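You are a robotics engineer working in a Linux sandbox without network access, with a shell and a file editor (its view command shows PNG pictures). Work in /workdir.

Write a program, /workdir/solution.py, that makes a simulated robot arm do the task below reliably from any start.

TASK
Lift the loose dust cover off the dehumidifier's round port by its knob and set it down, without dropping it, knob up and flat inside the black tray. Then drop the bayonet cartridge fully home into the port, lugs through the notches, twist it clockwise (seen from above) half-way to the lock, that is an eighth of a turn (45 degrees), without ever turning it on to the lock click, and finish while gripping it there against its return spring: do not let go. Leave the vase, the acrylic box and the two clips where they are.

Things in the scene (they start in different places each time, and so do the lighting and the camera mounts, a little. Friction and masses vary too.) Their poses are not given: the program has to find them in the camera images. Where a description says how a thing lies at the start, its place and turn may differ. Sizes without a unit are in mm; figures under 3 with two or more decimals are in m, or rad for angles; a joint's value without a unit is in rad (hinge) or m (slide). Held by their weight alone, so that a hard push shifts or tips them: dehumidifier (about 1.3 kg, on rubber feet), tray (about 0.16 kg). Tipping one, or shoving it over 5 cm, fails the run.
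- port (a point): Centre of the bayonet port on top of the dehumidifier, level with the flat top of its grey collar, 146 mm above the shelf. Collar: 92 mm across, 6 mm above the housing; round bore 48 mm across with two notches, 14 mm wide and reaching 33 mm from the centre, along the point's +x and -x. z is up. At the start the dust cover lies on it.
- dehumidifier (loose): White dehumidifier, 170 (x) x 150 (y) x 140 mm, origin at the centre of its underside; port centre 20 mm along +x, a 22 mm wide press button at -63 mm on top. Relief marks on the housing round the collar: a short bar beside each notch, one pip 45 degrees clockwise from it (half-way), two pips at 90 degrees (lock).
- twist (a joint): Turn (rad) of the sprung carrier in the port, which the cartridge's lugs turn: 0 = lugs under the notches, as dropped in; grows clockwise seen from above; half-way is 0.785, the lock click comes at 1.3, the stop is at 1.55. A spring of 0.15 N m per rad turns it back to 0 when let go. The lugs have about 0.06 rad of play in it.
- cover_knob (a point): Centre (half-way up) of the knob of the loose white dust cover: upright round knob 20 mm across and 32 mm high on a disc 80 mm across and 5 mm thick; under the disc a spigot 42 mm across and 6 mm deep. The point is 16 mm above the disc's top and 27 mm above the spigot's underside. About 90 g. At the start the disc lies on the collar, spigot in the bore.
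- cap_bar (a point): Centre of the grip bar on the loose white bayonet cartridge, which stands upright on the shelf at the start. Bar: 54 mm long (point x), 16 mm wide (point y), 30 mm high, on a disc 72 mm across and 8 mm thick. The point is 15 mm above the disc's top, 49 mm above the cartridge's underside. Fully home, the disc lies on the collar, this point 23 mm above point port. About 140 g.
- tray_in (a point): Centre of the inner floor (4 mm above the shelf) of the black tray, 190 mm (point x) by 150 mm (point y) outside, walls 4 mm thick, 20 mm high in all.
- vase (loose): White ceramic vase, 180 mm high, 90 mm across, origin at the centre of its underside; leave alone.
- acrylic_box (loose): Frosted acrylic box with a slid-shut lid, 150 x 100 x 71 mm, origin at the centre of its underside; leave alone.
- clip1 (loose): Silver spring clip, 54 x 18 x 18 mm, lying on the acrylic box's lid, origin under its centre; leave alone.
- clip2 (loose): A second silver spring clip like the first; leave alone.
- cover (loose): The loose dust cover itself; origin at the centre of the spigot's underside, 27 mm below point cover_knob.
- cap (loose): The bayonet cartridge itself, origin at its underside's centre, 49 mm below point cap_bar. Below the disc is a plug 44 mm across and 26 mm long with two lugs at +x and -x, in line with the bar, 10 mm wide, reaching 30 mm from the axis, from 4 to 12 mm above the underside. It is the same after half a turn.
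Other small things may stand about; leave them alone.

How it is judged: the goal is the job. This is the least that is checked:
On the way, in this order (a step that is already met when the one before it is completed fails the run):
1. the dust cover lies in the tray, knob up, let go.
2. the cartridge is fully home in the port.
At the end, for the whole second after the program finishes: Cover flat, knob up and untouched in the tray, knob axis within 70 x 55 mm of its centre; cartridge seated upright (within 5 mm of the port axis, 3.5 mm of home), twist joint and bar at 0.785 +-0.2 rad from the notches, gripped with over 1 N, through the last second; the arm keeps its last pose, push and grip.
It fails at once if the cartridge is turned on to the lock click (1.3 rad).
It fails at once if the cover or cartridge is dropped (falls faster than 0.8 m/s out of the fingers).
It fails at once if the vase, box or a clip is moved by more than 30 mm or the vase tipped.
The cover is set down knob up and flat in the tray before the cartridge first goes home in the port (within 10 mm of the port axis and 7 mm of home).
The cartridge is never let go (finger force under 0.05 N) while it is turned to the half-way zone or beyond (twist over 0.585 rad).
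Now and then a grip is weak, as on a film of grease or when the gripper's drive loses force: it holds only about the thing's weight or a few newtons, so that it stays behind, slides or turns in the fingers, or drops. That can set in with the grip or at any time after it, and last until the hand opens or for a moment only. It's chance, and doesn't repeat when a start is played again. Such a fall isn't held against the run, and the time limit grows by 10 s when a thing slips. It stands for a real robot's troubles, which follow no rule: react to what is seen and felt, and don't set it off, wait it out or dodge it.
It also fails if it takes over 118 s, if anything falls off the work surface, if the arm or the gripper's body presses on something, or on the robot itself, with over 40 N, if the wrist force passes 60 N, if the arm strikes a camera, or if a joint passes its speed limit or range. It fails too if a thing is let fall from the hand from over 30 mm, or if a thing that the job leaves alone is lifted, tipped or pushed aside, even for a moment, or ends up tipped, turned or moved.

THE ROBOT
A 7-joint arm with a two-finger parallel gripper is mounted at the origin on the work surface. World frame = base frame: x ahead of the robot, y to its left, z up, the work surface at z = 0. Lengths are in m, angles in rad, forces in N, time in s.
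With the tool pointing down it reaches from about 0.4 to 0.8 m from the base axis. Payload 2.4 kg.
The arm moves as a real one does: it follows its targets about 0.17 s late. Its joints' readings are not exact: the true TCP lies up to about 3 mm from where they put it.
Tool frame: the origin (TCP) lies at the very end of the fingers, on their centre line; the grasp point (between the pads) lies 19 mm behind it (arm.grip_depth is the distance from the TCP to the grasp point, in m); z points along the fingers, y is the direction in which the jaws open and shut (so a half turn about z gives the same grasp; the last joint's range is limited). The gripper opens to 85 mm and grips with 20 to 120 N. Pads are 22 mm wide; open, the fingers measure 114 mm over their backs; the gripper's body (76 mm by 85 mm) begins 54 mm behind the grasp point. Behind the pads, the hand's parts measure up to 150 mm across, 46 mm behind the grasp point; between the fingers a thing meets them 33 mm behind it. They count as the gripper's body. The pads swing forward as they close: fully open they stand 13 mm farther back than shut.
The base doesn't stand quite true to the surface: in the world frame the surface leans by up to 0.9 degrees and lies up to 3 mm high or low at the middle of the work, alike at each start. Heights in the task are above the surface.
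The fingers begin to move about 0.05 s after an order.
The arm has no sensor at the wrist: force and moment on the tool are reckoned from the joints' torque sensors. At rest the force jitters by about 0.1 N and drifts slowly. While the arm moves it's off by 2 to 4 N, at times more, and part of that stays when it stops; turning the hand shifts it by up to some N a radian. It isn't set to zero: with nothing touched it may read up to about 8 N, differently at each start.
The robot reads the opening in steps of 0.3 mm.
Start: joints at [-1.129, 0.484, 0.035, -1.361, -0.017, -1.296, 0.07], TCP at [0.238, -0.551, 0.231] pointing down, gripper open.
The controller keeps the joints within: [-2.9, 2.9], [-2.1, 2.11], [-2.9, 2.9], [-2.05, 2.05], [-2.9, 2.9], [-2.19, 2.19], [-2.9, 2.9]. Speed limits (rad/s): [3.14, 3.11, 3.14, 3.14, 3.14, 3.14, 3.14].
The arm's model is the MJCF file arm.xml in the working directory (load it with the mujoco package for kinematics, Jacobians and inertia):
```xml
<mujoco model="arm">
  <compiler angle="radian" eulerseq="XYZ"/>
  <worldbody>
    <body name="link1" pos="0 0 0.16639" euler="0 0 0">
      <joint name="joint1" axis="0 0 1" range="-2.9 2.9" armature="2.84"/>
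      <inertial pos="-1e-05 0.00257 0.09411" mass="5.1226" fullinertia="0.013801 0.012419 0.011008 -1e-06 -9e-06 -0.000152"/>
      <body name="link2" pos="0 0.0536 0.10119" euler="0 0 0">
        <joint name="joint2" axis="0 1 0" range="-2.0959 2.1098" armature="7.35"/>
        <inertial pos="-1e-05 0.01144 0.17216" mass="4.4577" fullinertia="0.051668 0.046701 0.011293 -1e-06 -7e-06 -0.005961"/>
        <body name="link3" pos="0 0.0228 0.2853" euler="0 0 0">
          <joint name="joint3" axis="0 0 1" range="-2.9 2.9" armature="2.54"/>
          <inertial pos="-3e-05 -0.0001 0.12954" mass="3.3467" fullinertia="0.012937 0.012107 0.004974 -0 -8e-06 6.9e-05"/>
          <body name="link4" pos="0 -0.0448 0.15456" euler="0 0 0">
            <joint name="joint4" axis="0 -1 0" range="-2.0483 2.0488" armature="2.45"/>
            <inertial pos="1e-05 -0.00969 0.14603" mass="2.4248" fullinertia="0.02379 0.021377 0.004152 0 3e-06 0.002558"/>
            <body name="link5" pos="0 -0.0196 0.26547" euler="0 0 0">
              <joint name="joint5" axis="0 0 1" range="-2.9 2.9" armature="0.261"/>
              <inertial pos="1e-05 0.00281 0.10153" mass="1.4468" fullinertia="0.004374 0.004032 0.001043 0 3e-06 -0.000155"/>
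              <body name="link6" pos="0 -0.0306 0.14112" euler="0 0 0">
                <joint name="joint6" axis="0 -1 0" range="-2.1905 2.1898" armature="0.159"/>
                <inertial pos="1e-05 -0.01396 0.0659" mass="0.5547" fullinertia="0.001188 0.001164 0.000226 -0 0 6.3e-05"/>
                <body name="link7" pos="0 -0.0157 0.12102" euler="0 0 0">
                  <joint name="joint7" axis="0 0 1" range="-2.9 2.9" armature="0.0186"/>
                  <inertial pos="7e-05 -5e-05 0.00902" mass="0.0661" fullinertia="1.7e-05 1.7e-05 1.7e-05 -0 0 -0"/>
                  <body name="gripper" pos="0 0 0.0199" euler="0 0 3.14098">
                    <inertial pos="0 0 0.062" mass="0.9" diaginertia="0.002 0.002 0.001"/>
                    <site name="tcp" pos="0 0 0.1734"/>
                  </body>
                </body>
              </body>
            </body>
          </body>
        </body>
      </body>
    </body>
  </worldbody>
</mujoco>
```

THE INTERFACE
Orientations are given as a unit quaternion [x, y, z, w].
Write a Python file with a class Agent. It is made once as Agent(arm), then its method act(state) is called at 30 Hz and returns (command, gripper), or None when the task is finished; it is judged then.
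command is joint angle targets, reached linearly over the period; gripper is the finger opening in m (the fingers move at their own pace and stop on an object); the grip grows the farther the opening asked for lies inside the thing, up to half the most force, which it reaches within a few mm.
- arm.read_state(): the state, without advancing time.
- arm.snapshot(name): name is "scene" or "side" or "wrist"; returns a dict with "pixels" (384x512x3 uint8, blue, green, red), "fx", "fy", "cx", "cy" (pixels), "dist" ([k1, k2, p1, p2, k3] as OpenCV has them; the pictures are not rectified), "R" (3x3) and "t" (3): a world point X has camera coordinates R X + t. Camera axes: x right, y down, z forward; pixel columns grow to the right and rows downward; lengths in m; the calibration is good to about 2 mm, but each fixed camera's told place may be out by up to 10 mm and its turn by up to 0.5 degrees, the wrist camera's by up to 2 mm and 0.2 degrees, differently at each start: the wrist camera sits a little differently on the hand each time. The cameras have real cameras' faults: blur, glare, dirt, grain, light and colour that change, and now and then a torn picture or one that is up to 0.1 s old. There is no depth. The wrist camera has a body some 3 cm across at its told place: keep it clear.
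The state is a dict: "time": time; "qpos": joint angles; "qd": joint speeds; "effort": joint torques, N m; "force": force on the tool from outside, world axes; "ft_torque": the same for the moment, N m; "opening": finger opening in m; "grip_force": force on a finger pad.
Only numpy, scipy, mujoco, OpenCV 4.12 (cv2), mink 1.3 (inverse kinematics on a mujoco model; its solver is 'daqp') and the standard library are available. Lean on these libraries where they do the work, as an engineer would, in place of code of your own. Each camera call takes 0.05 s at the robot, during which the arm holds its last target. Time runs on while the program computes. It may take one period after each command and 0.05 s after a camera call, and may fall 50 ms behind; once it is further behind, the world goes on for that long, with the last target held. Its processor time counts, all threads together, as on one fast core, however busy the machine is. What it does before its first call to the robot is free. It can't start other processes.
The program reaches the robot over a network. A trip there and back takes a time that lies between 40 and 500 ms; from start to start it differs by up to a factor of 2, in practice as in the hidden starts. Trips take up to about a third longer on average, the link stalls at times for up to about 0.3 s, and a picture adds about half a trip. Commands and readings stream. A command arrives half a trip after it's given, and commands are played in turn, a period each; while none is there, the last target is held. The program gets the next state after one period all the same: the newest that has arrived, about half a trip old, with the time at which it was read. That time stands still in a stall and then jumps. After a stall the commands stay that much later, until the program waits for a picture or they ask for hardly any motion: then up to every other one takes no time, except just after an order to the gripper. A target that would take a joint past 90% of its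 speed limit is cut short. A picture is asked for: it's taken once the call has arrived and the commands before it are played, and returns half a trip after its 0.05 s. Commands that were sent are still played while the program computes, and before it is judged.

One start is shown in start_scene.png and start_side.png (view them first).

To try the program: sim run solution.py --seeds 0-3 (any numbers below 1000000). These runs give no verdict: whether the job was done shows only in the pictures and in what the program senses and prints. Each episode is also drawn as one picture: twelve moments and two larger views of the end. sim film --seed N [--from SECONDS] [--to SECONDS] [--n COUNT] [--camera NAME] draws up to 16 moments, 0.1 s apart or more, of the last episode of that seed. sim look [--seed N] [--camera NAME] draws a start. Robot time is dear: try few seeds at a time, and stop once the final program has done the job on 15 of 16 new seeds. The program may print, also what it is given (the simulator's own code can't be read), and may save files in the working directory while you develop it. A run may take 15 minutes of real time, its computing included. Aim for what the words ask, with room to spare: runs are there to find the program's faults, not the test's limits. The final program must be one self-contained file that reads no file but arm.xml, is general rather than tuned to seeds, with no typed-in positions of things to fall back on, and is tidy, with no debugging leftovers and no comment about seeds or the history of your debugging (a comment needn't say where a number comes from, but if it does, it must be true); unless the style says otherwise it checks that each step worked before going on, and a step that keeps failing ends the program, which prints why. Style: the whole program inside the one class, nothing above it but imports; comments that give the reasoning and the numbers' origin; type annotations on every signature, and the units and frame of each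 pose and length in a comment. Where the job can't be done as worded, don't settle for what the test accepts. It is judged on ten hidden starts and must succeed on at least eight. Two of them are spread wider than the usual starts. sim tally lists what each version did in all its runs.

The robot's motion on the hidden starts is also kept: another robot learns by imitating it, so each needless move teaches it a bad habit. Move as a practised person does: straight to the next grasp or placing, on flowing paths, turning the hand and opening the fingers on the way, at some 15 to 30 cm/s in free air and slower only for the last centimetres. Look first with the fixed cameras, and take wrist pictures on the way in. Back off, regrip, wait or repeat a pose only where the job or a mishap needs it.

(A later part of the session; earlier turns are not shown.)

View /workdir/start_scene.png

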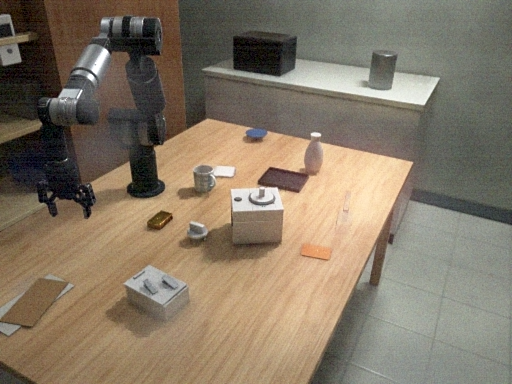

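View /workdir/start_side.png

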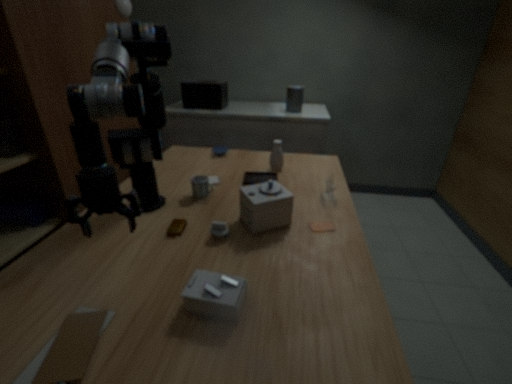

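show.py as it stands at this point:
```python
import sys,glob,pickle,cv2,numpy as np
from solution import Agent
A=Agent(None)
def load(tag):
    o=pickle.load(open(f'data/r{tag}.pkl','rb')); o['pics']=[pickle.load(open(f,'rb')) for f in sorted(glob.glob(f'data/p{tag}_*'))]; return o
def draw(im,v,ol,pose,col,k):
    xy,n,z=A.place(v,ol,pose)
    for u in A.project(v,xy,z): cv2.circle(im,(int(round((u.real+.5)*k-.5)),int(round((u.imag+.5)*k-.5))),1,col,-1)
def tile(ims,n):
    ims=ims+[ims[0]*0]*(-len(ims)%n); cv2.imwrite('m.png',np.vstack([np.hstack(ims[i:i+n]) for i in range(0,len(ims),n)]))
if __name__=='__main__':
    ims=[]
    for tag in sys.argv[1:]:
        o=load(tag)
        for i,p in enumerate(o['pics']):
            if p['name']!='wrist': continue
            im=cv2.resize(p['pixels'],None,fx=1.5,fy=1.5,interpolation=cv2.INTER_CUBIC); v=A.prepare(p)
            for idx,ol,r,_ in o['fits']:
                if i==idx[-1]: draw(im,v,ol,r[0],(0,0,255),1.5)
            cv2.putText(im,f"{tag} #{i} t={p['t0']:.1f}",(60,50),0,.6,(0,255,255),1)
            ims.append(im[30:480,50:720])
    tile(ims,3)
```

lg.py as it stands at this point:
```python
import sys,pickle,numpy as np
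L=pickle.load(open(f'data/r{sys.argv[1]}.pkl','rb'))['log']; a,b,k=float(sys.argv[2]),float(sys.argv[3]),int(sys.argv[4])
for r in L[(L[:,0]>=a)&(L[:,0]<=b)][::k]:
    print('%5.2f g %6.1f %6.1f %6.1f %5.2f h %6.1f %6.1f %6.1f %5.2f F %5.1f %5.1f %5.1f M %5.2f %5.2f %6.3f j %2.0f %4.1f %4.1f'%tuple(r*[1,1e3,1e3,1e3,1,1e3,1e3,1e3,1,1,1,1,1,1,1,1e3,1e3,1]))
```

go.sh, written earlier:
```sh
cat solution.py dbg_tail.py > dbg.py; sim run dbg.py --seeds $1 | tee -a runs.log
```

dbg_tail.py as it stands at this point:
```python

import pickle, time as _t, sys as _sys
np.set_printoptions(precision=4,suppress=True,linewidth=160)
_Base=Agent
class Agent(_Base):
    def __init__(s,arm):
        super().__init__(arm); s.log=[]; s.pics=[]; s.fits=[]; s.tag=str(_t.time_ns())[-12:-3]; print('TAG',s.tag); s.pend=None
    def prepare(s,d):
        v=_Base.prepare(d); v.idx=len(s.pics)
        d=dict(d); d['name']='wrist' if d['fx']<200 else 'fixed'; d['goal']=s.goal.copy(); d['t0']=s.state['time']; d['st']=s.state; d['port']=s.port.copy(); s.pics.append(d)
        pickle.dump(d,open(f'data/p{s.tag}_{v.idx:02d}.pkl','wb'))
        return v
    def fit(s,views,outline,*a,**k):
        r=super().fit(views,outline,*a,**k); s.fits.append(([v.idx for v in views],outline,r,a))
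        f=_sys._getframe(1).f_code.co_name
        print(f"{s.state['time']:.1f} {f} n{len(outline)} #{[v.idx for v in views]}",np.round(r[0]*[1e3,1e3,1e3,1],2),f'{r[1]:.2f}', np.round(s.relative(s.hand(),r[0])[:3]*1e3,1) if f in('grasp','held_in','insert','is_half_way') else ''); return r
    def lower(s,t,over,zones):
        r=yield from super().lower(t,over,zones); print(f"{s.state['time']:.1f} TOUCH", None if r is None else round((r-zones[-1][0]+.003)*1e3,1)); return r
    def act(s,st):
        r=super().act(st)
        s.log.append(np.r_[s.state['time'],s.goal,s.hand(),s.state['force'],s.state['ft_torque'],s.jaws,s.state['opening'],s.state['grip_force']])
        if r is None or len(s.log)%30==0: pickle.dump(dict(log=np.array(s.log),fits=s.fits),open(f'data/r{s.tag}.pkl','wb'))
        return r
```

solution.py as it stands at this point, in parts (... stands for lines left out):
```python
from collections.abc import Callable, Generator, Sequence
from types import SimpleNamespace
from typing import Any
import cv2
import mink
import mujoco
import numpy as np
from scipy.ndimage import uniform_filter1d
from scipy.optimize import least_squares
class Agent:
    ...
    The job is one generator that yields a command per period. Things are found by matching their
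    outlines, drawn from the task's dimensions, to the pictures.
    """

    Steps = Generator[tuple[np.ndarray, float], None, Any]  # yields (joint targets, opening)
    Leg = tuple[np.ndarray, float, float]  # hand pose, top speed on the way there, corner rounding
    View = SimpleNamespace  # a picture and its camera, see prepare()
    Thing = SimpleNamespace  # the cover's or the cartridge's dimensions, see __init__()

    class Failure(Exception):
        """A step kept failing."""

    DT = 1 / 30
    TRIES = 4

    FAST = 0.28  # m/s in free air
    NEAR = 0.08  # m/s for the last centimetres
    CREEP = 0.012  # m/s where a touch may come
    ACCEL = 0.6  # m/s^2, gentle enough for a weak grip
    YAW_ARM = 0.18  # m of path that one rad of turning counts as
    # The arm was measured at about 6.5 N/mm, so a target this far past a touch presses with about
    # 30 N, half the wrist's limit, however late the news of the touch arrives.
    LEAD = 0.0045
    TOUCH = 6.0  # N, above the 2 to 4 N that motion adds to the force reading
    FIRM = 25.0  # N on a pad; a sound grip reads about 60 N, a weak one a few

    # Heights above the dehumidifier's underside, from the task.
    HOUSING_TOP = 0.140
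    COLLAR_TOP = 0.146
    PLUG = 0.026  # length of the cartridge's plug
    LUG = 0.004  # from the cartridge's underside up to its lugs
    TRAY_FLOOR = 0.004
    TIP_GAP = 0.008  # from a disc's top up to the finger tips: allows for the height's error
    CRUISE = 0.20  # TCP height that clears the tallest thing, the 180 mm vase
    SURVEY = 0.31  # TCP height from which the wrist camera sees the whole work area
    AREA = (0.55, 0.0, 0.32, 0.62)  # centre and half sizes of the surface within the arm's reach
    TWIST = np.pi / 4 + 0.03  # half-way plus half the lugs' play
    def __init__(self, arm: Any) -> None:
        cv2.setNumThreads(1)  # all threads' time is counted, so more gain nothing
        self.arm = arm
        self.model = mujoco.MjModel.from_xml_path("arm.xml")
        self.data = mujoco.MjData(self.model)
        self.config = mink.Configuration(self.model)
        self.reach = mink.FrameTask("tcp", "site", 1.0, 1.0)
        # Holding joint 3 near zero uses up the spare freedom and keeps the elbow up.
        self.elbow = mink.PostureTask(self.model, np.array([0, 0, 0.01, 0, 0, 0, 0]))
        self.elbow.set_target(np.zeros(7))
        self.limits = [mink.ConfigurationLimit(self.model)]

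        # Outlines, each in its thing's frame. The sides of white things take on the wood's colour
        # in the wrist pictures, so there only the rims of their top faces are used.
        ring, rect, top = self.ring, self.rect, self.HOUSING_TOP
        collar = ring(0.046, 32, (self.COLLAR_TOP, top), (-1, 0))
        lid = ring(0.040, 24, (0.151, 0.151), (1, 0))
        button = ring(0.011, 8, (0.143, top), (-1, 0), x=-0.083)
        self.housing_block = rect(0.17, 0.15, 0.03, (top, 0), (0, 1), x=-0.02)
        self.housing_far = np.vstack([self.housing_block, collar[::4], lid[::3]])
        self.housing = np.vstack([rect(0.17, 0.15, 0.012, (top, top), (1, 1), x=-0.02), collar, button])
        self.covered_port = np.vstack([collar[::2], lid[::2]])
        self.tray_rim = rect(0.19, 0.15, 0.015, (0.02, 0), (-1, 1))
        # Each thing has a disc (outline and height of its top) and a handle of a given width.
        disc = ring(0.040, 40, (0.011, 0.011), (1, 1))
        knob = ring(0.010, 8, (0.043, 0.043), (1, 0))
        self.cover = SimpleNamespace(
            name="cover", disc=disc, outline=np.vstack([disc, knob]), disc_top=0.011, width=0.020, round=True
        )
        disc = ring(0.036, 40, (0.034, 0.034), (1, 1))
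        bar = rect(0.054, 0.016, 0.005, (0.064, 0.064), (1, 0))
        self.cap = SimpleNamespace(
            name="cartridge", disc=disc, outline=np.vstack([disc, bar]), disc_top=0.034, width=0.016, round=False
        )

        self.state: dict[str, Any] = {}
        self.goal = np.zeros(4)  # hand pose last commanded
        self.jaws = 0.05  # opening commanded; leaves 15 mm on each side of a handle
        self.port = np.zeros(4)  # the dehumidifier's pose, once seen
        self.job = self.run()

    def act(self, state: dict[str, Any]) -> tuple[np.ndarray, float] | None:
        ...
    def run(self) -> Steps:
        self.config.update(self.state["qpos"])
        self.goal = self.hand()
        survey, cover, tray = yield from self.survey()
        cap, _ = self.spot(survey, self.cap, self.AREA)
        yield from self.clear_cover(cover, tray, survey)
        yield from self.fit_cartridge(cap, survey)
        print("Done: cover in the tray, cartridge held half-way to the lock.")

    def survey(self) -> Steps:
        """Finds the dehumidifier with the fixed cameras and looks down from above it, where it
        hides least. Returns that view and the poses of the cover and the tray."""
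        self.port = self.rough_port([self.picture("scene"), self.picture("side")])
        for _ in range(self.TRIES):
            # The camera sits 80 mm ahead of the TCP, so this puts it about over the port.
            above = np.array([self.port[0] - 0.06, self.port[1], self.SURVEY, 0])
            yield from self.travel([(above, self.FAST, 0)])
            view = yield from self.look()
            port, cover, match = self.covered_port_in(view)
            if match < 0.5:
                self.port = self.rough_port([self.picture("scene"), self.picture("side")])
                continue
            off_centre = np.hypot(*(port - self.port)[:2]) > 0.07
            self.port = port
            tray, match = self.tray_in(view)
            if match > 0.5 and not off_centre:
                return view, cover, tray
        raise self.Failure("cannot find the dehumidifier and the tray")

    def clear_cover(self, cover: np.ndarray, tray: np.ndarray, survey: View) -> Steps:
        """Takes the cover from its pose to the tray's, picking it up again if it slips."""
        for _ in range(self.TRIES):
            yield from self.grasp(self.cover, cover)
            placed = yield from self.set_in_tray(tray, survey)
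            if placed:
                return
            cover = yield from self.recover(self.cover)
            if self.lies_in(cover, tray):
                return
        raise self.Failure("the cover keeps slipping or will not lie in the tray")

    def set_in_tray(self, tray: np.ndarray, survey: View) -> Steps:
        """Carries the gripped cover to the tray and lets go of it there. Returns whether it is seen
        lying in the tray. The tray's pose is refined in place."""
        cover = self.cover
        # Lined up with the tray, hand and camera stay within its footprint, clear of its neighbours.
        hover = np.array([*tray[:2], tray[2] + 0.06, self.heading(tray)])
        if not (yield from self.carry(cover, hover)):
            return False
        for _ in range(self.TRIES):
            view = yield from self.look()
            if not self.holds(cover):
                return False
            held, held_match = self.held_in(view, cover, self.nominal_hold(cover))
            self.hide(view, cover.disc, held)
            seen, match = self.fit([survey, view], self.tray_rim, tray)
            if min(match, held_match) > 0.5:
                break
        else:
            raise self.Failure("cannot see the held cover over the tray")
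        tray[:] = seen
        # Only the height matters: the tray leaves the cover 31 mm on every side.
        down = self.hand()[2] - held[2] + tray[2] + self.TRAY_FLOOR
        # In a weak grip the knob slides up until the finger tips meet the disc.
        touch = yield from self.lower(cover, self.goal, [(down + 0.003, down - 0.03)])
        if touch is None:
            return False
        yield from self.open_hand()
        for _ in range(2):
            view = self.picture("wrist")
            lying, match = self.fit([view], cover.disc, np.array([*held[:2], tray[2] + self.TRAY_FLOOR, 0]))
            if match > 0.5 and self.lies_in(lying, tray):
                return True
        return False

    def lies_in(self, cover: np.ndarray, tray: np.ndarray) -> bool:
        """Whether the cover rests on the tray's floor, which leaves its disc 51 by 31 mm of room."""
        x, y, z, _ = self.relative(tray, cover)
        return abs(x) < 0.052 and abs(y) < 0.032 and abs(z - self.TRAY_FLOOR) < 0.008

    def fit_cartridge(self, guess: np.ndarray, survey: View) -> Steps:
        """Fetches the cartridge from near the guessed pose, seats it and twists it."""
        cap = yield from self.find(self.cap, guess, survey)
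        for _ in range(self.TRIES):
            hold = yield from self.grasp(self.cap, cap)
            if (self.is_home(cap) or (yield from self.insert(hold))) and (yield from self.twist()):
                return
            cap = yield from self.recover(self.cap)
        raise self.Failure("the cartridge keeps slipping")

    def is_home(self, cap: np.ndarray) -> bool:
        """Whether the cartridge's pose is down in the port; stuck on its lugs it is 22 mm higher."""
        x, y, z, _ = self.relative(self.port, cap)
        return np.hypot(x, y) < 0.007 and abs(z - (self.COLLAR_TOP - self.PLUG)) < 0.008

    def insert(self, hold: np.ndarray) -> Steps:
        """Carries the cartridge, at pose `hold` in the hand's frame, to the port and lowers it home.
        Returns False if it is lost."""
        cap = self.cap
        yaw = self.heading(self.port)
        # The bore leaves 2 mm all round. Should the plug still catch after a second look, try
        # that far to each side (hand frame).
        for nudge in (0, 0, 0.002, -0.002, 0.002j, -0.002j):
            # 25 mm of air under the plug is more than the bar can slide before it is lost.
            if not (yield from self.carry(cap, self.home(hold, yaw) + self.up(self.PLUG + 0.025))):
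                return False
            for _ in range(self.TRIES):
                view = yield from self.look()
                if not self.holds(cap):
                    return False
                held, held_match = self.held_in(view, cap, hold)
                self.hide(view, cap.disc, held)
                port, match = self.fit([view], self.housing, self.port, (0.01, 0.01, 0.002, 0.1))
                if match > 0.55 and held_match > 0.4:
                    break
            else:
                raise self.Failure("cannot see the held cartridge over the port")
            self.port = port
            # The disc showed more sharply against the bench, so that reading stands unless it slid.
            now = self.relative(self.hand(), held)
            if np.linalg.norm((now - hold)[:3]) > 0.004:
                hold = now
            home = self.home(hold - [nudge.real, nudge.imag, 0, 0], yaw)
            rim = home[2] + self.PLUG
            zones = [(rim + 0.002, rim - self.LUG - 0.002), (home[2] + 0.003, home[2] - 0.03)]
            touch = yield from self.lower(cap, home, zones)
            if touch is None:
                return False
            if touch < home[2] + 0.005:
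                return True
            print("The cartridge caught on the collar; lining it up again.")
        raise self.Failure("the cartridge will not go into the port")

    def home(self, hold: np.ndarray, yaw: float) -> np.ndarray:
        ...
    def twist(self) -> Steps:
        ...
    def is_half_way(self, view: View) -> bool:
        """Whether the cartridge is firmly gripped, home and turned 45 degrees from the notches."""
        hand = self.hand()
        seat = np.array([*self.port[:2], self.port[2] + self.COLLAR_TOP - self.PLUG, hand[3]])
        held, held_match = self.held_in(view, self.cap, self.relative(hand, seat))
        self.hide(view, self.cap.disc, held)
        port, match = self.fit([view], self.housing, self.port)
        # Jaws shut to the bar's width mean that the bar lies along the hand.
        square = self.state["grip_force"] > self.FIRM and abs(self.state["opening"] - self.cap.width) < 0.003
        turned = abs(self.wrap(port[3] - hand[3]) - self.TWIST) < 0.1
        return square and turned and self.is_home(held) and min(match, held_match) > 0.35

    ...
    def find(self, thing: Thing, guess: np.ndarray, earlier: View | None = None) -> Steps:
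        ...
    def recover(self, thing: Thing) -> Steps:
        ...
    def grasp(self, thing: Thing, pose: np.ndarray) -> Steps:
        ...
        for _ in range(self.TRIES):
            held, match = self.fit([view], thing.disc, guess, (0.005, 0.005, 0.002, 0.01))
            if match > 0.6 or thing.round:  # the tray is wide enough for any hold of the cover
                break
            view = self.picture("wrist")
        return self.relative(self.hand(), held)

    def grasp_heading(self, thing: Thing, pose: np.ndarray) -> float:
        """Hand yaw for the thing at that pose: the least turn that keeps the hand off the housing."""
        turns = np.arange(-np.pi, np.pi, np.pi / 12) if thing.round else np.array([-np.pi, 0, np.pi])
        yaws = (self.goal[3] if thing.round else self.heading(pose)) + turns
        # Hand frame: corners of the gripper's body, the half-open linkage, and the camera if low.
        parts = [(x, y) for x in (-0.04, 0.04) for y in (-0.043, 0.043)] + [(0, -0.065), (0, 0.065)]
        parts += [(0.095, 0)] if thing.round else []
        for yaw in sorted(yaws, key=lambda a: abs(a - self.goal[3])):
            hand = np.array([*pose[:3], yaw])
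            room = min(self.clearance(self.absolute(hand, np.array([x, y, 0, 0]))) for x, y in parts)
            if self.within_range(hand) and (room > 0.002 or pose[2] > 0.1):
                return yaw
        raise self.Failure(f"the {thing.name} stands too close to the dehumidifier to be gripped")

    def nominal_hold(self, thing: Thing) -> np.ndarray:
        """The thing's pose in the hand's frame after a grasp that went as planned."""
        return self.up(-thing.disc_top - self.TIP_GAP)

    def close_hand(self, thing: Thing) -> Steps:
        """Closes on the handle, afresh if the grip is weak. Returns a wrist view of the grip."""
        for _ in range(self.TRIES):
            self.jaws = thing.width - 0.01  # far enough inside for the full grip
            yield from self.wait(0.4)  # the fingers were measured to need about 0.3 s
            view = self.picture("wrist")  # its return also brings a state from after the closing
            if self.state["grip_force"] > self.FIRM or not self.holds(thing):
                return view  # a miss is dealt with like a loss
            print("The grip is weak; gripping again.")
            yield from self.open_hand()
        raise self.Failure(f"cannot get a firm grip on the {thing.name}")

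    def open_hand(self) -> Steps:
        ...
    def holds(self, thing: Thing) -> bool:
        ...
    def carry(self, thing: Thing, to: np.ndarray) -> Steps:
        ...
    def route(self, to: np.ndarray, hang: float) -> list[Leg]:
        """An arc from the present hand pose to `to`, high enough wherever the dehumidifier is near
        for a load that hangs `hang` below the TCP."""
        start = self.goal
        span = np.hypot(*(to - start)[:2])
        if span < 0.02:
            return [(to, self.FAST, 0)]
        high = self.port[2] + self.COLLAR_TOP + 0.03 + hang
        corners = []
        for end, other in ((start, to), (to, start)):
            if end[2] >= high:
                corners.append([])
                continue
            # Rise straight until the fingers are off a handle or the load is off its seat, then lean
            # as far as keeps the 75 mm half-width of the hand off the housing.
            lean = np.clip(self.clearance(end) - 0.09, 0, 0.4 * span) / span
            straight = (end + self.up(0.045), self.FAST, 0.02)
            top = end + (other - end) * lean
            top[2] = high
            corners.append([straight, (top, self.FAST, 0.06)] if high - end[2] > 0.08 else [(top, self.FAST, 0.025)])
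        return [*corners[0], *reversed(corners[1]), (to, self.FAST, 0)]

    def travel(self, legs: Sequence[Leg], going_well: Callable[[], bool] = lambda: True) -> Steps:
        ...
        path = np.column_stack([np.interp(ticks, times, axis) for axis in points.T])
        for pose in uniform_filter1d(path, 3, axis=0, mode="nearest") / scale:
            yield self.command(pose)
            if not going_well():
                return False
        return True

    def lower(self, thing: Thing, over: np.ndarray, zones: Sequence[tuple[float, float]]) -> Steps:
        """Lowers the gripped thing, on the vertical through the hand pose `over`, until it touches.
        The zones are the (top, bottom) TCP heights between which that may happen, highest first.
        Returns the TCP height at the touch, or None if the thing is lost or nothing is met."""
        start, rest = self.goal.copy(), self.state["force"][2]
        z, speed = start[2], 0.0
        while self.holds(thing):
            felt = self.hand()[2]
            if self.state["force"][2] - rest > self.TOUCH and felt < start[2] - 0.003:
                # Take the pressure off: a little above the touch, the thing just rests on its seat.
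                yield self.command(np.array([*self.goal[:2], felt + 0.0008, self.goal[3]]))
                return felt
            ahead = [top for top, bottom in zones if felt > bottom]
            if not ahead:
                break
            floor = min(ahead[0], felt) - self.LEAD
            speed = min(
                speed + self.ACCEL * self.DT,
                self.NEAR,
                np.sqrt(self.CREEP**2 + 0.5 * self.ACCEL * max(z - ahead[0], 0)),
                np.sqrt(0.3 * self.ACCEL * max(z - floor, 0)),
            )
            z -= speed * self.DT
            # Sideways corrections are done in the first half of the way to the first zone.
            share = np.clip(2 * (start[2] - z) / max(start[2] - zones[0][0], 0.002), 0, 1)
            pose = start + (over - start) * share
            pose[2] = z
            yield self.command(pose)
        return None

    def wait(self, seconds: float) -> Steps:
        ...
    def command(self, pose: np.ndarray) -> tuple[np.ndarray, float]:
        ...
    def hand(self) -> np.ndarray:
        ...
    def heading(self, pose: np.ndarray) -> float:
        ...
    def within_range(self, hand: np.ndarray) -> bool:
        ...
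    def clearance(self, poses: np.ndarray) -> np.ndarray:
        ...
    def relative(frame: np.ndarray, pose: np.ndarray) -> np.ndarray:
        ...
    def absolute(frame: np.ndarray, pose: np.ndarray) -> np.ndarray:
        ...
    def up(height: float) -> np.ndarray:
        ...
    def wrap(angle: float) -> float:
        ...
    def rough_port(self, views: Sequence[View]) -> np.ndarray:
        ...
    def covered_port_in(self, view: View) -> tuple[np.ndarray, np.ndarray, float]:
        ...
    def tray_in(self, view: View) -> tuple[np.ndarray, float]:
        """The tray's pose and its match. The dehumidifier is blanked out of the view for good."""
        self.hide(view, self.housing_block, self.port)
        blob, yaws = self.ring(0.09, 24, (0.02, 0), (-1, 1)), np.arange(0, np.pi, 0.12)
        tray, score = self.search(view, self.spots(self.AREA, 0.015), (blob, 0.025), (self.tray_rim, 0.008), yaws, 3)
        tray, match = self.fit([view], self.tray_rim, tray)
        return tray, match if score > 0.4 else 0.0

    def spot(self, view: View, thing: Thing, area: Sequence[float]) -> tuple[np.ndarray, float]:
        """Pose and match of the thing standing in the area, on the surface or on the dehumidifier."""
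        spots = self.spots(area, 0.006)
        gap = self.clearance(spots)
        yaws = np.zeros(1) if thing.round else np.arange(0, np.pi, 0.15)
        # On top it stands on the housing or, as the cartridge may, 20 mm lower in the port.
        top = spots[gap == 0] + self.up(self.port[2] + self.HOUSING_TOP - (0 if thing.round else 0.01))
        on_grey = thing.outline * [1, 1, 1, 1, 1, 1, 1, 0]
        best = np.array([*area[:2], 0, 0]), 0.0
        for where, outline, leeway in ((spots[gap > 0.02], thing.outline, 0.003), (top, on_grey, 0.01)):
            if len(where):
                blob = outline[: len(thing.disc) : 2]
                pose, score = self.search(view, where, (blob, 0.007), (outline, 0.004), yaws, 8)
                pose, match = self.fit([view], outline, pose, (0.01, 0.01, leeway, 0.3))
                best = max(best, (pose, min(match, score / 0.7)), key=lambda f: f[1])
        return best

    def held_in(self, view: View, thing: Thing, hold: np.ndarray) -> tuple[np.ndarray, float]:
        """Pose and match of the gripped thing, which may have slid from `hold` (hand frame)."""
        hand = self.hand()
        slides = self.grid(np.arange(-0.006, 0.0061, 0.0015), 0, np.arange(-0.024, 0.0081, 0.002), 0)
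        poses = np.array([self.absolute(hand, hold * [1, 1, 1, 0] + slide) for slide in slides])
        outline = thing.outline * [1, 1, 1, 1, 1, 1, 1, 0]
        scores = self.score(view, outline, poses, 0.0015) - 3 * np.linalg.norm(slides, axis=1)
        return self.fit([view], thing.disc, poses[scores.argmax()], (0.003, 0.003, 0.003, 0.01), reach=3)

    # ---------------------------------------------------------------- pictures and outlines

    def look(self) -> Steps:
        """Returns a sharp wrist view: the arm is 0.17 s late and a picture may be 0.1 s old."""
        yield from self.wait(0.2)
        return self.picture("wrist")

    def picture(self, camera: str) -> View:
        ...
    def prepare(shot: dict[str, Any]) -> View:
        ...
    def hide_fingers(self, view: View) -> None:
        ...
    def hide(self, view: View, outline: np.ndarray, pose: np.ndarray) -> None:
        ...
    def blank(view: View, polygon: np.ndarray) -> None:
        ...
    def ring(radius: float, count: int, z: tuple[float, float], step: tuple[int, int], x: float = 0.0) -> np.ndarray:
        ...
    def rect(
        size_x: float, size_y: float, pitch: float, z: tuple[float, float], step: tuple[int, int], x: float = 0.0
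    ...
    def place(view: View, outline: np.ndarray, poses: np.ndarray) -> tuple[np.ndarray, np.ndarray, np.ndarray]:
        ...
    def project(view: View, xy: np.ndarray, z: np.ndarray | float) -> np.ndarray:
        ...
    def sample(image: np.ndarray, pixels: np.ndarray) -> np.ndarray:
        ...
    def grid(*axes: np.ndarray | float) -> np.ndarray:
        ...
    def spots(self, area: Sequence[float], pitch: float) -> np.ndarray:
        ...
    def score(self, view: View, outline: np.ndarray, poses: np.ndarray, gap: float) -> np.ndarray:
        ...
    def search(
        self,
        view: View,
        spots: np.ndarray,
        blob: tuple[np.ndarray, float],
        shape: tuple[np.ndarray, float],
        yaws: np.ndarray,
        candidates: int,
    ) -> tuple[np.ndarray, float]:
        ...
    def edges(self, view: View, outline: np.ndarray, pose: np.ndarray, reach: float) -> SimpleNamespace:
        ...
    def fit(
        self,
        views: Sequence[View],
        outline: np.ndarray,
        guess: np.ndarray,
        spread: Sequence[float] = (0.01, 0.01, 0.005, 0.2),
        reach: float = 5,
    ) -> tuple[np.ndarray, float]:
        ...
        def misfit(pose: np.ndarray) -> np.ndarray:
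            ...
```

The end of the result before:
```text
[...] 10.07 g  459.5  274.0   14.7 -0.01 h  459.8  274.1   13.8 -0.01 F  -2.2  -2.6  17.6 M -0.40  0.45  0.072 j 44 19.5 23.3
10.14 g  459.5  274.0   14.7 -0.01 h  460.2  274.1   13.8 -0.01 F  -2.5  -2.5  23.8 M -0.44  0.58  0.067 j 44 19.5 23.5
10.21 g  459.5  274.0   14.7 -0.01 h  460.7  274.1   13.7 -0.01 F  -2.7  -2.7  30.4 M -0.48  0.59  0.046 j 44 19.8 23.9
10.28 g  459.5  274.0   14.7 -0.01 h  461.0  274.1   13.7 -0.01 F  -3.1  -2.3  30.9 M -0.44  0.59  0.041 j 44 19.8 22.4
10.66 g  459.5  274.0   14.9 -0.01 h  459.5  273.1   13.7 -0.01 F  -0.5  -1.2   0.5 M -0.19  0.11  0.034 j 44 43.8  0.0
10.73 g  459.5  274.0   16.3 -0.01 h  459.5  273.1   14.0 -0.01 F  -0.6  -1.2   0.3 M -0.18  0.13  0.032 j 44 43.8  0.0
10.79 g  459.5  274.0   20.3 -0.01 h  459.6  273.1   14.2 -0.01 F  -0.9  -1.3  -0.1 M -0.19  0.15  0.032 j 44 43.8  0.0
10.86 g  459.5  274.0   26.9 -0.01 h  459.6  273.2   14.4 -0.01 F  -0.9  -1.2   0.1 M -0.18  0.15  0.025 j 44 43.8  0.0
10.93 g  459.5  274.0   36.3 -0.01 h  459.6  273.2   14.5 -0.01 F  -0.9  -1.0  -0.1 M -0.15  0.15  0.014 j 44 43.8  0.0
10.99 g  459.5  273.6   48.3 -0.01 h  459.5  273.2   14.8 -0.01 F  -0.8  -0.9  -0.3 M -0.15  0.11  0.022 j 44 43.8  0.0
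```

```bash
cd /workdir; cat > off3.py <<'E'
from show import *
np.set_printoptions(precision=2,suppress=True,linewidth=200)
def V(p):
    A.state=p['st']; v=A.prepare(p); A.hide_fingers(v); return v
top=A.ring(.0356,40,(.034,.034),(1,1)); low=A.ring(.0356,40,(.026,.026),(0,-1)); low=low[low[:,2]>.75]
end=np.array([[.027,y,1,0,z,z,0,g] for y in np.linspace(-.005,.005,4) for z,g in ((.064,1),(.034,-1))])
def strength(v,ol,poses):
    xy,n,z=A.place(v,ol,poses)
    a,b=(A.sample(v.image,A.project(v,xy+n*d,z)) for d in(-.0007,.0007))
    return np.nan_to_num(np.tanh(np.linalg.norm(a-b,axis=2)/15)).mean(1)
import sys
for tag in sys.argv[1:]:
    o=load(tag); P=o['pics']; F=[f for f in o['fits'] if len(f[1])==40 and abs(f[1][0,4]-.034)<1e-6]
    i0=F[0][0][0]; v=V(P[i0]); pose,q=A.fit([v],top,F[0][2][0]); hold=A.relative(A.hand(),pose)*[1,1,1,0]; print(tag,hold*1e3)
    for i in range(i0,len(P)):
        v=V(P[i]); dz=np.arange(-.024,.009,.0005); poses=np.array([A.absolute(A.hand(),hold+[0,0,d,0]) for d in dz]); out=[]
        for ol in (np.vstack([top,low,end]),np.vstack([top,end]),top):
            s=strength(v,ol,poses); k=s.argmax(); out+=[dz[k]*1e3,s[k],s[abs(dz-dz[k])>.004].max()]
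        print('  ',i,np.array(out))
E
python off3.py 698455086 698262338 697803002 697995215;  python lg.py 697803002 5.5 8.6 3
```

```text
698455086 [ -0.47  -0.7  -44.55  -0.  ]
   7 [2.5  0.68 0.6  2.   0.64 0.58 0.5  0.61 0.59]
   8 [1.5  0.58 0.55 1.5  0.54 0.53 1.   0.52 0.5 ]
   9 [4.5  0.6  0.55 2.   0.57 0.52 1.   0.61 0.57]
698262338 [ -0.32  -0.4  -45.72   0.  ]
   7 [2.5  0.66 0.61 1.5  0.61 0.56 1.   0.61 0.58]
   8 [ 2.5   0.61  0.53  2.5   0.53  0.5  -2.    0.51  0.5 ]
   9 [5.   0.72 0.65 2.5  0.68 0.6  0.   0.64 0.62]
697803002 [  0.42  -0.71 -40.31   0.  ]
   7 [-1.    0.64  0.64 -1.    0.61  0.57 -1.5   0.59  0.56]
   8 [ 1.5   0.6   0.55  0.    0.54  0.5  -3.5   0.54  0.49]
   9 [2.5  0.73 0.64 1.5  0.71 0.65 1.5  0.65 0.63]
697995215 [  0.2   -0.86 -40.89   0.  ]
   7 [2.5  0.68 0.63 1.   0.64 0.57 0.   0.61 0.58]
   8 [1.   0.56 0.48 1.   0.52 0.45 1.   0.47 0.45]
   9 [2.5  0.65 0.53 2.5  0.62 0.58 2.5  0.64 0.61]
 5.52 g  544.9   39.5  155.7  0.00 h  545.0   40.3  159.7  0.00 F  -0.0  -0.7   0.7 M -0.15  0.08  0.027 j 10 49.9  0.0
 5.66 g  544.9   39.5  155.7  0.00 h  545.1   39.9  156.6  0.00 F  -0.7  -0.2   0.2 M -0.07  0.12 -0.007 j 10 42.9  0.0
 5.74 g  544.9   39.5  155.7  0.00 h  545.2   39.6  156.4  0.00 F  -0.5  -0.4   0.5 M -0.06  0.12 -0.007 j 10 30.4  0.0
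 6.16 g  544.9   39.5  157.3  0.00 h  545.3   39.5  156.3 -0.00 F  -0.4  -0.2   2.0 M -0.03  0.08 -0.005 j 10 19.2 22.1
 6.24 g  544.9   39.5  164.3 -0.00 h  545.3   39.5  156.3 -0.00 F  -0.4  -0.2   2.3 M -0.03  0.07  0.000 j 10 19.2 21.5
 6.33 g  544.3   41.1  176.9 -0.00 h  545.3   39.4  156.2 -0.00 F  -0.5  -0.4   2.6 M -0.06  0.07  0.006 j 10 19.2 21.5
 6.44 g  541.2   49.7  188.3 -0.00 h  545.3   39.4  156.2 -0.00 F   0.0  -0.4   2.3 M -0.07  0.01  0.003 j 10 19.2 21.5
 6.51 g  535.1   66.5  191.7 -0.00 h  544.0   39.3  156.4 -0.00 F   0.1  -0.8  -1.6 M -0.13 -0.00  0.043 j 10 19.2 21.2
 6.66 g  526.7   89.5  191.7 -0.00 h  543.1   39.3  168.0 -0.00 F  -0.5  -2.6  -3.0 M -0.27 -0.02  0.071 j 10 19.2 21.2
 6.76 g  517.2  115.6  191.7 -0.00 h  542.9   44.0  181.1 -0.00 F   1.2  -2.8  -2.0 M -0.34 -0.25  0.132 j 10 19.2 21.3
 6.85 g  507.6  141.9  191.7 -0.00 h  539.9   55.1  189.2 -0.01 F   0.9  -3.4  -1.3 M -0.43 -0.18  0.146 j 10 19.2 21.3
 6.96 g  498.1  168.2  191.7 -0.00 h  533.1   75.9  192.6 -0.01 F   0.8  -4.0  -1.2 M -0.55 -0.12  0.182 j 10 19.2 21.3
 7.05 g  488.5  194.5  191.2 -0.00 h  524.4   97.5  192.9 -0.01 F  -0.3  -2.7  -1.1 M -0.37  0.03  0.103 j 10 19.2 21.3
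 7.14 g  479.2  220.0  185.4 -0.00 h  515.7  121.3  193.0 -0.01 F   0.9  -2.7  -1.6 M -0.39 -0.15  0.162 j 10 19.2 21.2
 7.23 g  471.3  241.8  170.3 -0.01 h  507.1  145.1  193.1 -0.00 F   0.5  -2.0  -1.4 M -0.28 -0.10  0.110 j 10 19.2 21.2
 7.32 g  465.8  256.8  147.6 -0.01 h  499.5  166.0  193.1 -0.01 F   1.0  -2.5  -1.2 M -0.34 -0.17  0.138 j 10 19.2 21.2
 7.46 g  462.4  266.1  121.5 -0.01 h  486.9  202.6  191.3 -0.01 F  -0.3  -2.4  -1.3 M -0.34 -0.02  0.116 j 10 19.2 21.3
 7.55 g  460.2  272.3   96.5 -0.01 h  479.4  225.1  183.7 -0.01 F  -0.4  -1.6   0.3 M -0.27  0.06  0.084 j 10 19.2 21.3
 7.65 g  459.6  273.9   76.3 -0.01 h  472.2  244.9  167.5 -0.00 F  -0.9  -1.3  -0.8 M -0.25  0.10  0.075 j 10 19.2 21.3
 7.73 g  459.5  274.0   62.1 -0.01 h  467.8  256.7  149.5 -0.00 F  -0.0  -1.1  -0.5 M -0.18 -0.01  0.075 j 10 19.2 21.3
 7.81 g  459.5  274.0   53.8 -0.01 h  464.8  264.5  131.0 -0.00 F   0.8  -1.1  -1.0 M -0.18 -0.12  0.097 j 10 19.2 21.3
 7.94 g  459.5  274.0   51.4 -0.01 h  461.1  272.8   98.5 -0.00 F  -0.5   0.3  -0.6 M -0.04  0.09  0.006 j 10 19.2 21.3
 8.05 g  459.5  274.0   51.3 -0.01 h  459.9  274.8   77.5 -0.00 F  -0.1  -0.2  -1.3 M -0.03  0.05  0.007 j 10 19.2 21.3
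 8.16 g  459.5  274.0   51.3 -0.01 h  459.6  275.1   63.1 -0.00 F   0.1  -0.4  -1.6 M -0.04 -0.01  0.019 j 10 19.2 21.3
 8.53 g  459.5  274.0   49.3 -0.01 h  459.9  274.6   52.5 -0.01 F  -0.1   0.4  -0.5 M  0.06  0.04 -0.031 j 10 19.2 21.3
```

```bash
cd /workdir; cat > ed.py <<'E'
import re
s=open('solution.py').read()
def rep(a,b,n=1):
    global s
    assert s.count(a)==n,(a,s.count(a)); s=s.replace(a,b)
def between(a,b,new):
    global s
    i=s.index(a); j=s.index(b,i); s=s[:i]+new+s[j:]
rep("the cover's or the cartridge's dimensions, see","the cover or the cartridge, see")
between("    # The arm was measured at about 6.5","    TOUCH =","""    # The arm was measured at about 7 N/mm. A target that leads the felt position by no more than
    # this bounds the force of a touch, however late the news of it arrives.
    LEAD = 0.003  # about 20 N, for setting things down
    BOLD_LEAD = 0.0045  # about 30 N, where a touch is unlikely
""")
rep("FIRM = 25.0  # N on a pad; a sound grip reads about 60 N, a weak one a few","FIRM = 42.0  # N on a pad; sound grips read about 60 N, weak ones were seen at 6 to 22 N")
between("        self.tray_rim = rect(","        self.state: dict","""        # Checked against touches, the tray's edges read 0.8 mm inside its sides and the many-sided
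        # discs 1 % under their size; left uncorrected, that would put them 2 to 4 mm too low.
        self.tray_rim = rect(0.1884, 0.1484, 0.015, (0.02, 0), (-1, 1))
        # Each thing has a disc, whose top is `disc_top` above its underside, and a handle `width`
        # wide. `marks` are the edges that show in the hand; `pose` is where it was last seen.
        disc = ring(0.0396, 40, (0.011, 0.011), (1, 1))
        knob = ring(0.010, 8, (0.043, 0.043), (1, 0))
        self.cover = SimpleNamespace(name="cover", round=True, disc_top=0.011, width=0.020, pose=np.zeros(4))
        self.cover.disc, self.cover.outline, self.cover.marks = disc, np.vstack([disc, knob]), disc
        disc = ring(0.0356, 40, (0.034, 0.034), (1, 1))
        bar = rect(0.054, 0.016, 0.005, (0.064, 0.064), (1, 0))
        bar_end = [[0.027, y, 1, 0, z, z, 0, 0] for y in np.linspace(-0.005, 0.005, 4) for z in (0.034, 0.064)]
        self.cap = SimpleNamespace(name="cartridge", round=False, disc_top=0.034, width=0.016, pose=np.zeros(4))
        self.cap.disc, self.cap.outline, self.cap.marks = disc, np.vstack([disc, bar]), np.vstack([disc, bar_end])

""")
rep("""once seen
""","""once seen
        self.tray = np.zeros(4)  # the tray's pose, once seen
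""")
between("        survey, cover, tray = yield","        print(\"Done","""        survey = yield from self.survey()
        yield from self.clear_cover(survey)
        yield from self.fit_cartridge(survey)
""")
between("    def survey(","    def is_home(",'''    def survey(self) -> Steps:
        """Finds the dehumidifier with the fixed cameras, then everything else from above it, where it
        hides least. Returns that wrist view."""
        found = False
        for _ in range(self.TRIES):
            if not found:
                self.port = self.rough_port([self.picture("scene"), self.picture("side")])
            # The camera sits 80 mm ahead of the TCP, so this puts it about over the port.
            above = np.array([self.port[0] - 0.06, self.port[1], self.SURVEY, 0])
            yield from self.travel([(above, self.FAST, 0)])
            view = yield from self.look()
            port, self.cover.pose, match = self.covered_port_in(view)
            found = match > 0.5
            if not found:
                continue
            centred = np.hypot(*(port - self.port)[:2]) < 0.08
            self.port = port
            self.hide(view, self.housing_block, port)
            self.tray, match = self.tray_in(view)
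            if match > 0.5 and centred:
                self.cap.pose, _ = self.spot(view, self.cap, self.AREA)  # confirmed later, from close by
                return view
        raise self.Failure("cannot find the covered port and the tray")

    def clear_cover(self, survey: View) -> Steps:
        """Takes the cover to the tray, picking it up again if it slips."""
        for _ in range(self.TRIES):
            hold = yield from self.grasp(self.cover)
            if (yield from self.set_in_tray(hold, survey)):
                return
            yield from self.recover(self.cover)
            if self.cover_in_tray():
                return
        raise self.Failure("the cover keeps slipping or will not lie in the tray")

    def set_in_tray(self, hold: np.ndarray, survey: View) -> Steps:
        """Carries the cover, at pose `hold` in the hand's frame, to the tray and lets go of it there.
        Returns whether it is seen lying in the tray."""
        cover = self.cover
        # Lined up with the tray, hand and camera stay within its footprint, clear of its neighbours.
        hover = np.array([*self.tray[:2], self.tray[2] + 0.06, self.heading(self.tray)])
        if not (yield from self.carry(cover, hover)):
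            return False
        for _ in range(self.TRIES):
            view = yield from self.look()
            if not self.holds(cover):
                return False
            held, held_match = self.fit([view], cover.disc, self.held_in(view, cover, hold))
            self.hide(view, cover.disc, held)
            tray, match = self.fit([survey, view], self.tray_rim, self.tray)
            if min(match, held_match) > 0.5:
                break
        else:
            raise self.Failure("cannot see the held cover over the tray")
        self.tray = tray
        # Only the height needs correcting: the tray leaves the cover 31 mm on every side.
        floor = tray[2] + self.TRAY_FLOOR
        down = self.hand()[2] - held[2] + floor
        # In a weak grip the knob slides up until the finger tips meet the disc, hence the long zone.
        if (yield from self.lower(cover, self.goal, [(down + 0.003, down - 0.03, self.LEAD)])) is None:
            return False
        yield from self.open_hand()
        for _ in range(2):
            # Only a flat disc fits this outline.
            cover.pose, match = self.fit([self.picture("wrist")], cover.disc, np.array([*held[:2], floor, 0]))
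            if match > 0.5 and self.cover_in_tray():
                return True
        return False

    def cover_in_tray(self) -> bool:
        """Whether the cover was last seen on the tray's floor, which leaves it 51 by 31 mm of room."""
        x, y, z, _ = self.relative(self.tray, self.cover.pose)
        return abs(x) < 0.052 and abs(y) < 0.032 and abs(z - self.TRAY_FLOOR) < 0.008

    def fit_cartridge(self, survey: View) -> Steps:
        """Fetches the cartridge, seats it and twists it, picking it up again if it slips."""
        yield from self.find(self.cap, survey)
        for _ in range(self.TRIES):
            hold = yield from self.grasp(self.cap)
            seated = self.is_home(self.absolute(self.hand(), hold)) or (yield from self.insert(hold))
            if seated and (yield from self.twist()):
                return
            yield from self.recover(self.cap)
        raise self.Failure("the cartridge keeps slipping or will not stay turned")

''')
rep("""                held, held_match = self.held_in(view, cap, hold)
""","""                held = self.held_in(view, cap, hold)
""")
rep("if match > 0.55 and held_match > 0.4:","if match > 0.55:")
rep("cannot see the held cartridge over the port","cannot see the port under the held cartridge")
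between("            # The disc showed more sharply","            home = self.home(hold - [nudge","""            # White on white, this reading is good to about 3 mm, so only a larger slide is believed.
            now = self.relative(self.hand(), held)
            if abs(now[2] - hold[2]) > 0.004:
                hold = now
""")
between("            zones = [(rim","            touch = yield","""            entry = (rim + 0.002, rim - self.LUG - 0.002, self.BOLD_LEAD)  # plug or lugs may catch here
            seat = (home[2] + 0.002, home[2] - 0.03, self.LEAD)
""")
rep("self.lower(cap, home, zones)","self.lower(cap, home, [entry, seat])")
rep("if touch < home[2] + 0.005:","if touch < home[2] + 0.011:  # half-way to where the lugs would catch")
rep("held, held_match = self.held_in(view, self.cap, self.relative(hand, seat))","held, held_match = self.fit([view], self.cap.disc, self.held_in(view, self.cap, self.relative(hand, seat)))")
between("    def find(","    def grasp_heading(",'''    def find(self, thing: Thing, earlier: View | None = None) -> Steps:
        """Updates a standing thing's pose by looking from above it, or from higher up if it is not
        there. An earlier view of it adds parallax, which fixes its height."""
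        guess = thing.pose
        for _ in range(self.TRIES):
            height = self.SURVEY if self.clearance(guess) < 0.03 else self.CRUISE
            yaw = self.goal[3] if thing.round else self.heading(guess)
            yield from self.travel(self.route(np.array([*guess[:2], height, yaw]), 0))
            for _ in range(2):  # a picture may be spoilt
                view = yield from self.look()
                thing.pose, match = self.spot(view, thing, (*guess[:2], 0.1, 0.1))
                if match > 0.6:
                    if earlier and np.hypot(*(thing.pose - guess)[:2]) < 0.02:
                        thing.pose, _ = self.fit([earlier, view], thing.outline, thing.pose)
                    return
            yield from self.travel([(np.array([*self.goal[:2], self.SURVEY, 0]), self.FAST, 0)])
            earlier = yield from self.look()
            pose, match = self.spot(earlier, thing, self.AREA)
            # With nothing to go by, try the other side of the dehumidifier.
            guess = pose if match > 0.45 else np.array([self.port[0], 2 * self.port[1] - guess[1], 0, 0])
        raise self.Failure(f"cannot find the {thing.name} standing upright")

    def recover(self, thing: Thing) -> Steps:
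        """Opens the hand after a mishap and looks for the thing where the hand last had it."""
        print(f"The {thing.name} is not where it should be; looking for it.")
        thing.pose = self.hand()
        yield from self.open_hand()
        yield from self.find(thing)

    def grasp(self, thing: Thing) -> Steps:
        """Grips the thing by its handle. Returns its pose in the hand's frame."""
        planned = self.up(-thing.disc_top - self.TIP_GAP)
        grip = np.array([*thing.pose[:3], self.grasp_heading(thing)]) - planned
        # The fingers are over the handle before they reach its top, at most 32 mm above the disc.
        legs = [(grip + self.up(0.06), self.FAST, 0.03), (grip + self.up(0.015), self.FAST, 0), (grip, self.NEAR, 0)]
        yield from self.travel(legs)
        yield from self.wait(0.1)
        view = yield from self.close_hand(thing)
        # Closing has centred the thing between the pads and lined the bar up with them.
        guess = self.absolute(self.hand(), planned)
        for _ in range(self.TRIES):
            held, match = self.fit([view], thing.disc, guess, (0.005, 0.005, 0.002, 0.01))
            if match > 0.6:
                return self.relative(self.hand(), held)
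            view = self.picture("wrist")
        return planned

''')
rep("def grasp_heading(self, thing: Thing, pose: np.ndarray)","def grasp_heading(self, thing: Thing)")
rep('''for the thing at that pose: the least turn that keeps the hand off the housing."""
''','''for gripping the thing: the least turn that keeps the hand off the housing."""
        pose = thing.pose
''')
rep("[(0, -0.065), (0, 0.065)]","[(0, -0.068), (0, 0.068)]")
rep("(room > 0.002 or","(room > 0 or")
between("    def nominal_hold","    def close_hand","")
rep("yield from self.wait(0.4)  # the fingers were measured to need about 0.3 s","yield from self.wait(0.5)  # the fingers were measured to need about 0.4 s")
rep("self.COLLAR_TOP + 0.03 + hang","self.COLLAR_TOP + 0.04 + hang")
rep("zones: Sequence[tuple[float, float]]","zones: Sequence[tuple[float, float, float]]")
rep("The zones are the (top, bottom) TCP heights between which that may happen, highest first.","That may happen in the zones, (top, bottom, lead) in TCP heights, listed highest first.")
rep("        while self.holds(thing):\n            felt","        for _ in range(round(15 / self.DT)):\n            felt")
between("            ahead = [top for","            z -= speed","""            ahead = [(top, lead) for top, bottom, lead in zones if felt > bottom]
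            if not ahead or not self.holds(thing):
                break
            top, lead = ahead[0]
            # Brake smoothly to a creep by the zone's top, and to a stop by the end of the lead.
            speed = min(
                speed + self.ACCEL * self.DT,
                self.NEAR,
                np.sqrt(self.CREEP**2 + 0.5 * self.ACCEL * max(z - top, 0)),
                np.sqrt(0.2 * self.ACCEL * max(z - min(top, felt) + lead, 0)),
            )
""")
rep("""The tray's pose and its match. The dehumidifier is blanked out of the view for good.\"\"\"
        self.hide(view, self.housing_block, self.port)
""","""The tray's pose and its match.\"\"\"
""")
rep("""        spots = self.spots(area, 0.006)
""","""        other = self.cap if thing is self.cover else self.cover
        spots = self.spots(area, 0.006)
        spots = spots[np.hypot(*(spots - other.pose)[:, :2].T) > 0.04]  # the two discs look alike
""")
rep("            if len(where):","            if len(where) and best[1] < 0.75:")
between("    def held_in(","    # ---------------------------------------------------------------- pictures",'''    def held_in(self, view: View, thing: Thing, hold: np.ndarray) -> np.ndarray:
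        """Pose of the gripped thing, which may have slid up or down from `hold` (hand frame). It may
        be lighter or darker than what lies behind it, so edges of either sign count."""
        slides = self.grid(0, 0, np.arange(-0.024, 0.009, 0.0005), 0)
        poses = self.absolute(self.hand(), hold * [1, 1, 1, 0]) + slides
        xy, normal, z = self.place(view, thing.marks, poses)
        inner, outer = (self.sample(view.image, self.project(view, xy + normal * d, z)) for d in (-0.0007, 0.0007))
        strength = np.nan_to_num(np.tanh(np.linalg.norm(inner - outer, axis=2) / 15)).mean(axis=1)
        return poses[np.argmax(strength - 2 * abs(slides[:, 2]))]  # in doubt, it has not slid

''')
open('solution.py','w').write(s)
E
python ed.py
python - <<'E'
s=open('/workdir/dbg_tail.py').read()
s=s.replace("zones[-1][0]+.003","zones[-1][1]-.03")
s=s.replace("        print(f\"{s.state['time']:.1f} {f} n","        if r[1]<.8 or f in ('grasp','find','insert','is_half_way'): print(f\"{s.state['time']:.1f} {f} n")
s+='''    def held_in(s,v,t,h):
        r=super().held_in(v,t,h); print('   slide',round((s.relative(s.hand(),r)[2]-h[2])*1e3,1),'grip',round(s.state['grip_force'])); return r
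    def grasp(s,t):
        print('   gap',round(float(s.clearance(t.pose)),3)); return (yield from super().grasp(t))
'''
open('/workdir/dbg_tail.py','w').write(s)
E
sh go.sh 6-11
```

```text
seed 6: stopped at 3.93 s: the program stopped with an error, or used up its computing time (3.93 s)
  peaks (forces smoothed over 0.04 s; joint_speed as a share of its limit): {'wrist_N': 1.3, 'joint_speed': 0.19}
  printed:
    Traceback (most recent call last):
      File "/workdir/dbg.py", line 796, in act
        r=super().act(st)
      File "/workdir/dbg.py", line 107, in act
        return next(self.job, None)
      File "/workdir/dbg.py", line 117, in run
        survey = yield from self.survey()
                 ^^^^^^^^^^^^^^^^^^^^^^^^
      File "/workdir/dbg.py", line 133, in survey
        port, self.cover.pose, match = self.covered_port_in(view)
                                       ~~~~~~~~~~~~~~~~~~~~^^^^^^
      File "/workdir/dbg.py", line 552, in covered_port_in
        port, match = self.fit([view], self.housing, port)
        ^^^^^^^^^^^
    TypeError: cannot unpack non-iterable NoneType object
    TAG 093277733
seed 7: stopped at 4.13 s: the program stopped with an error, or used up its computing time (4.13 s)
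  peaks (forces smoothed over 0.04 s; joint_speed as a share of its limit): {'wrist_N': 1.03, 'joint_speed': 0.2}
  printed:
    Traceback (most recent call last):
      File "/workdir/dbg.py", line 796, in act
        r=super().act(st)
      File "/workdir/dbg.py", line 107, in act
        return next(self.job, None)
      File "/workdir/dbg.py", line 117, in run
        survey = yield from self.survey()
                 ^^^^^^^^^^^^^^^^^^^^^^^^
      File "/workdir/dbg.py", line 133, in survey
        port, self.cover.pose, match = self.covered_port_in(view)
                                       ~~~~~~~~~~~~~~~~~~~~^^^^^^
      File "/workdir/dbg.py", line 552, in covered_port_in
        port, match = self.fit([view], self.housing, port)
        ^^^^^^^^^^^
    TypeError: cannot unpack non-iterable NoneType object
    TAG 093291114
seed 8: stopped at 4.93 s: the program stopped with an error, or used up its computing time (4.93 s)
  peaks (forces smoothed over 0.04 s; joint_speed as a share of its limit): {'wrist_N': 1.46, 'joint_speed': 0.25}
  printed:
    Traceback (most recent call last):
      File "/workdir/dbg.py", line 796, in act
        r=super().act(st)
      File "/workdir/dbg.py", line 107, in act
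        return next(self.job, None)
      File "/workdir/dbg.py", line 117, in run
        survey = yield from self.survey()
                 ^^^^^^^^^^^^^^^^^^^^^^^^
      File "/workdir/dbg.py", line 133, in survey
        port, self.cover.pose, match = self.covered_port_in(view)
                                       ~~~~~~~~~~~~~~~~~~~~^^^^^^
      File "/workdir/dbg.py", line 552, in covered_port_in
        port, match = self.fit([view], self.housing, port)
        ^^^^^^^^^^^
    TypeError: cannot unpack non-iterable NoneType object
    TAG 093283694
seed 9: stopped at 3.82 s: the program stopped with an error, or used up its computing time (3.82 s)
  peaks (forces smoothed over 0.04 s; joint_speed as a share of its limit): {'wrist_N': 0.71, 'joint_speed': 0.2}
  printed:
    Traceback (most recent call last):
      File "/workdir/dbg.py", line 796, in act
        r=super().act(st)
      File "/workdir/dbg.py", line 107, in act
        return next(self.job, None)
      File "/workdir/dbg.py", line 117, in run
        survey = yield from self.survey()
                 ^^^^^^^^^^^^^^^^^^^^^^^^
      File "/workdir/dbg.py", line 133, in survey
        port, self.cover.pose, match = self.covered_port_in(view)
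                                       ~~~~~~~~~~~~~~~~~~~~^^^^^^
      File "/workdir/dbg.py", line 552, in covered_port_in
        port, match = self.fit([view], self.housing, port)
        ^^^^^^^^^^^
    TypeError: cannot unpack non-iterable NoneType object
    TAG 093291720
seed 10: stopped at 8.66 s: the program stopped with an error, or used up its computing time (8.66 s)
  peaks (forces smoothed over 0.04 s; joint_speed as a share of its limit): {'wrist_N': 0.77, 'joint_speed': 0.24}
  printed:
    Traceback (most recent call last):
      File "/workdir/dbg.py", line 796, in act
        r=super().act(st)
      File "/workdir/dbg.py", line 107, in act
        return next(self.job, None)
      File "/workdir/dbg.py", line 117, in run
        survey = yield from self.survey()
                 ^^^^^^^^^^^^^^^^^^^^^^^^
      File "/workdir/dbg.py", line 133, in survey
        port, self.cover.pose, match = self.covered_port_in(view)
                                       ~~~~~~~~~~~~~~~~~~~~^^^^^^
      File "/workdir/dbg.py", line 552, in covered_port_in
        port, match = self.fit([view], self.housing, port)
        ^^^^^^^^^^^
    TypeError: cannot unpack non-iterable NoneType object
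    TAG 115694710
    5.5 covered_port_in n92 #[2] [578.43 450.17  -3.22   1.79] 0.36 
    5.5 covered_port_in n40 #[2] [578.53 451.96 136.78   1.79] 0.28 
seed 11: stopped at 4.74 s: the program stopped with an error, or used up its computing time (4.74 s)
  peaks (forces smoothed over 0.04 s; joint_speed as a share of its limit): {'wrist_N': 1.02, 'joint_speed': 0.21}
  printed:
    Traceback (most recent call last):
      File "/workdir/dbg.py", line 796, in act
        r=super().act(st)
      File "/workdir/dbg.py", line 107, in act
        return next(self.job, None)
      File "/workdir/dbg.py", line 117, in run
        survey = yield from self.survey()
                 ^^^^^^^^^^^^^^^^^^^^^^^^
      File "/workdir/dbg.py", line 133, in survey
        port, self.cover.pose, match = self.covered_port_in(view)
                                       ~~~~~~~~~~~~~~~~~~~~^^^^^^
      File "/workdir/dbg.py", line 552, in covered_port_in
        port, match = self.fit([view], self.housing, port)
        ^^^^^^^^^^^
    TypeError: cannot unpack non-iterable NoneType object
    TAG 117229238
seed 6 drawn, picture: /workdir/pics/film_22_6.png
seed 7 drawn, picture: /workdir/pics/film_22_7.png
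seed 8 drawn, picture: /workdir/pics/film_22_8.png
seed 9 drawn, picture: /workdir/pics/film_22_9.png
seed 10 drawn, picture: /workdir/pics/film_22_10.png
seed 11 drawn, picture: /workdir/pics/film_22_11.png
6 run
```

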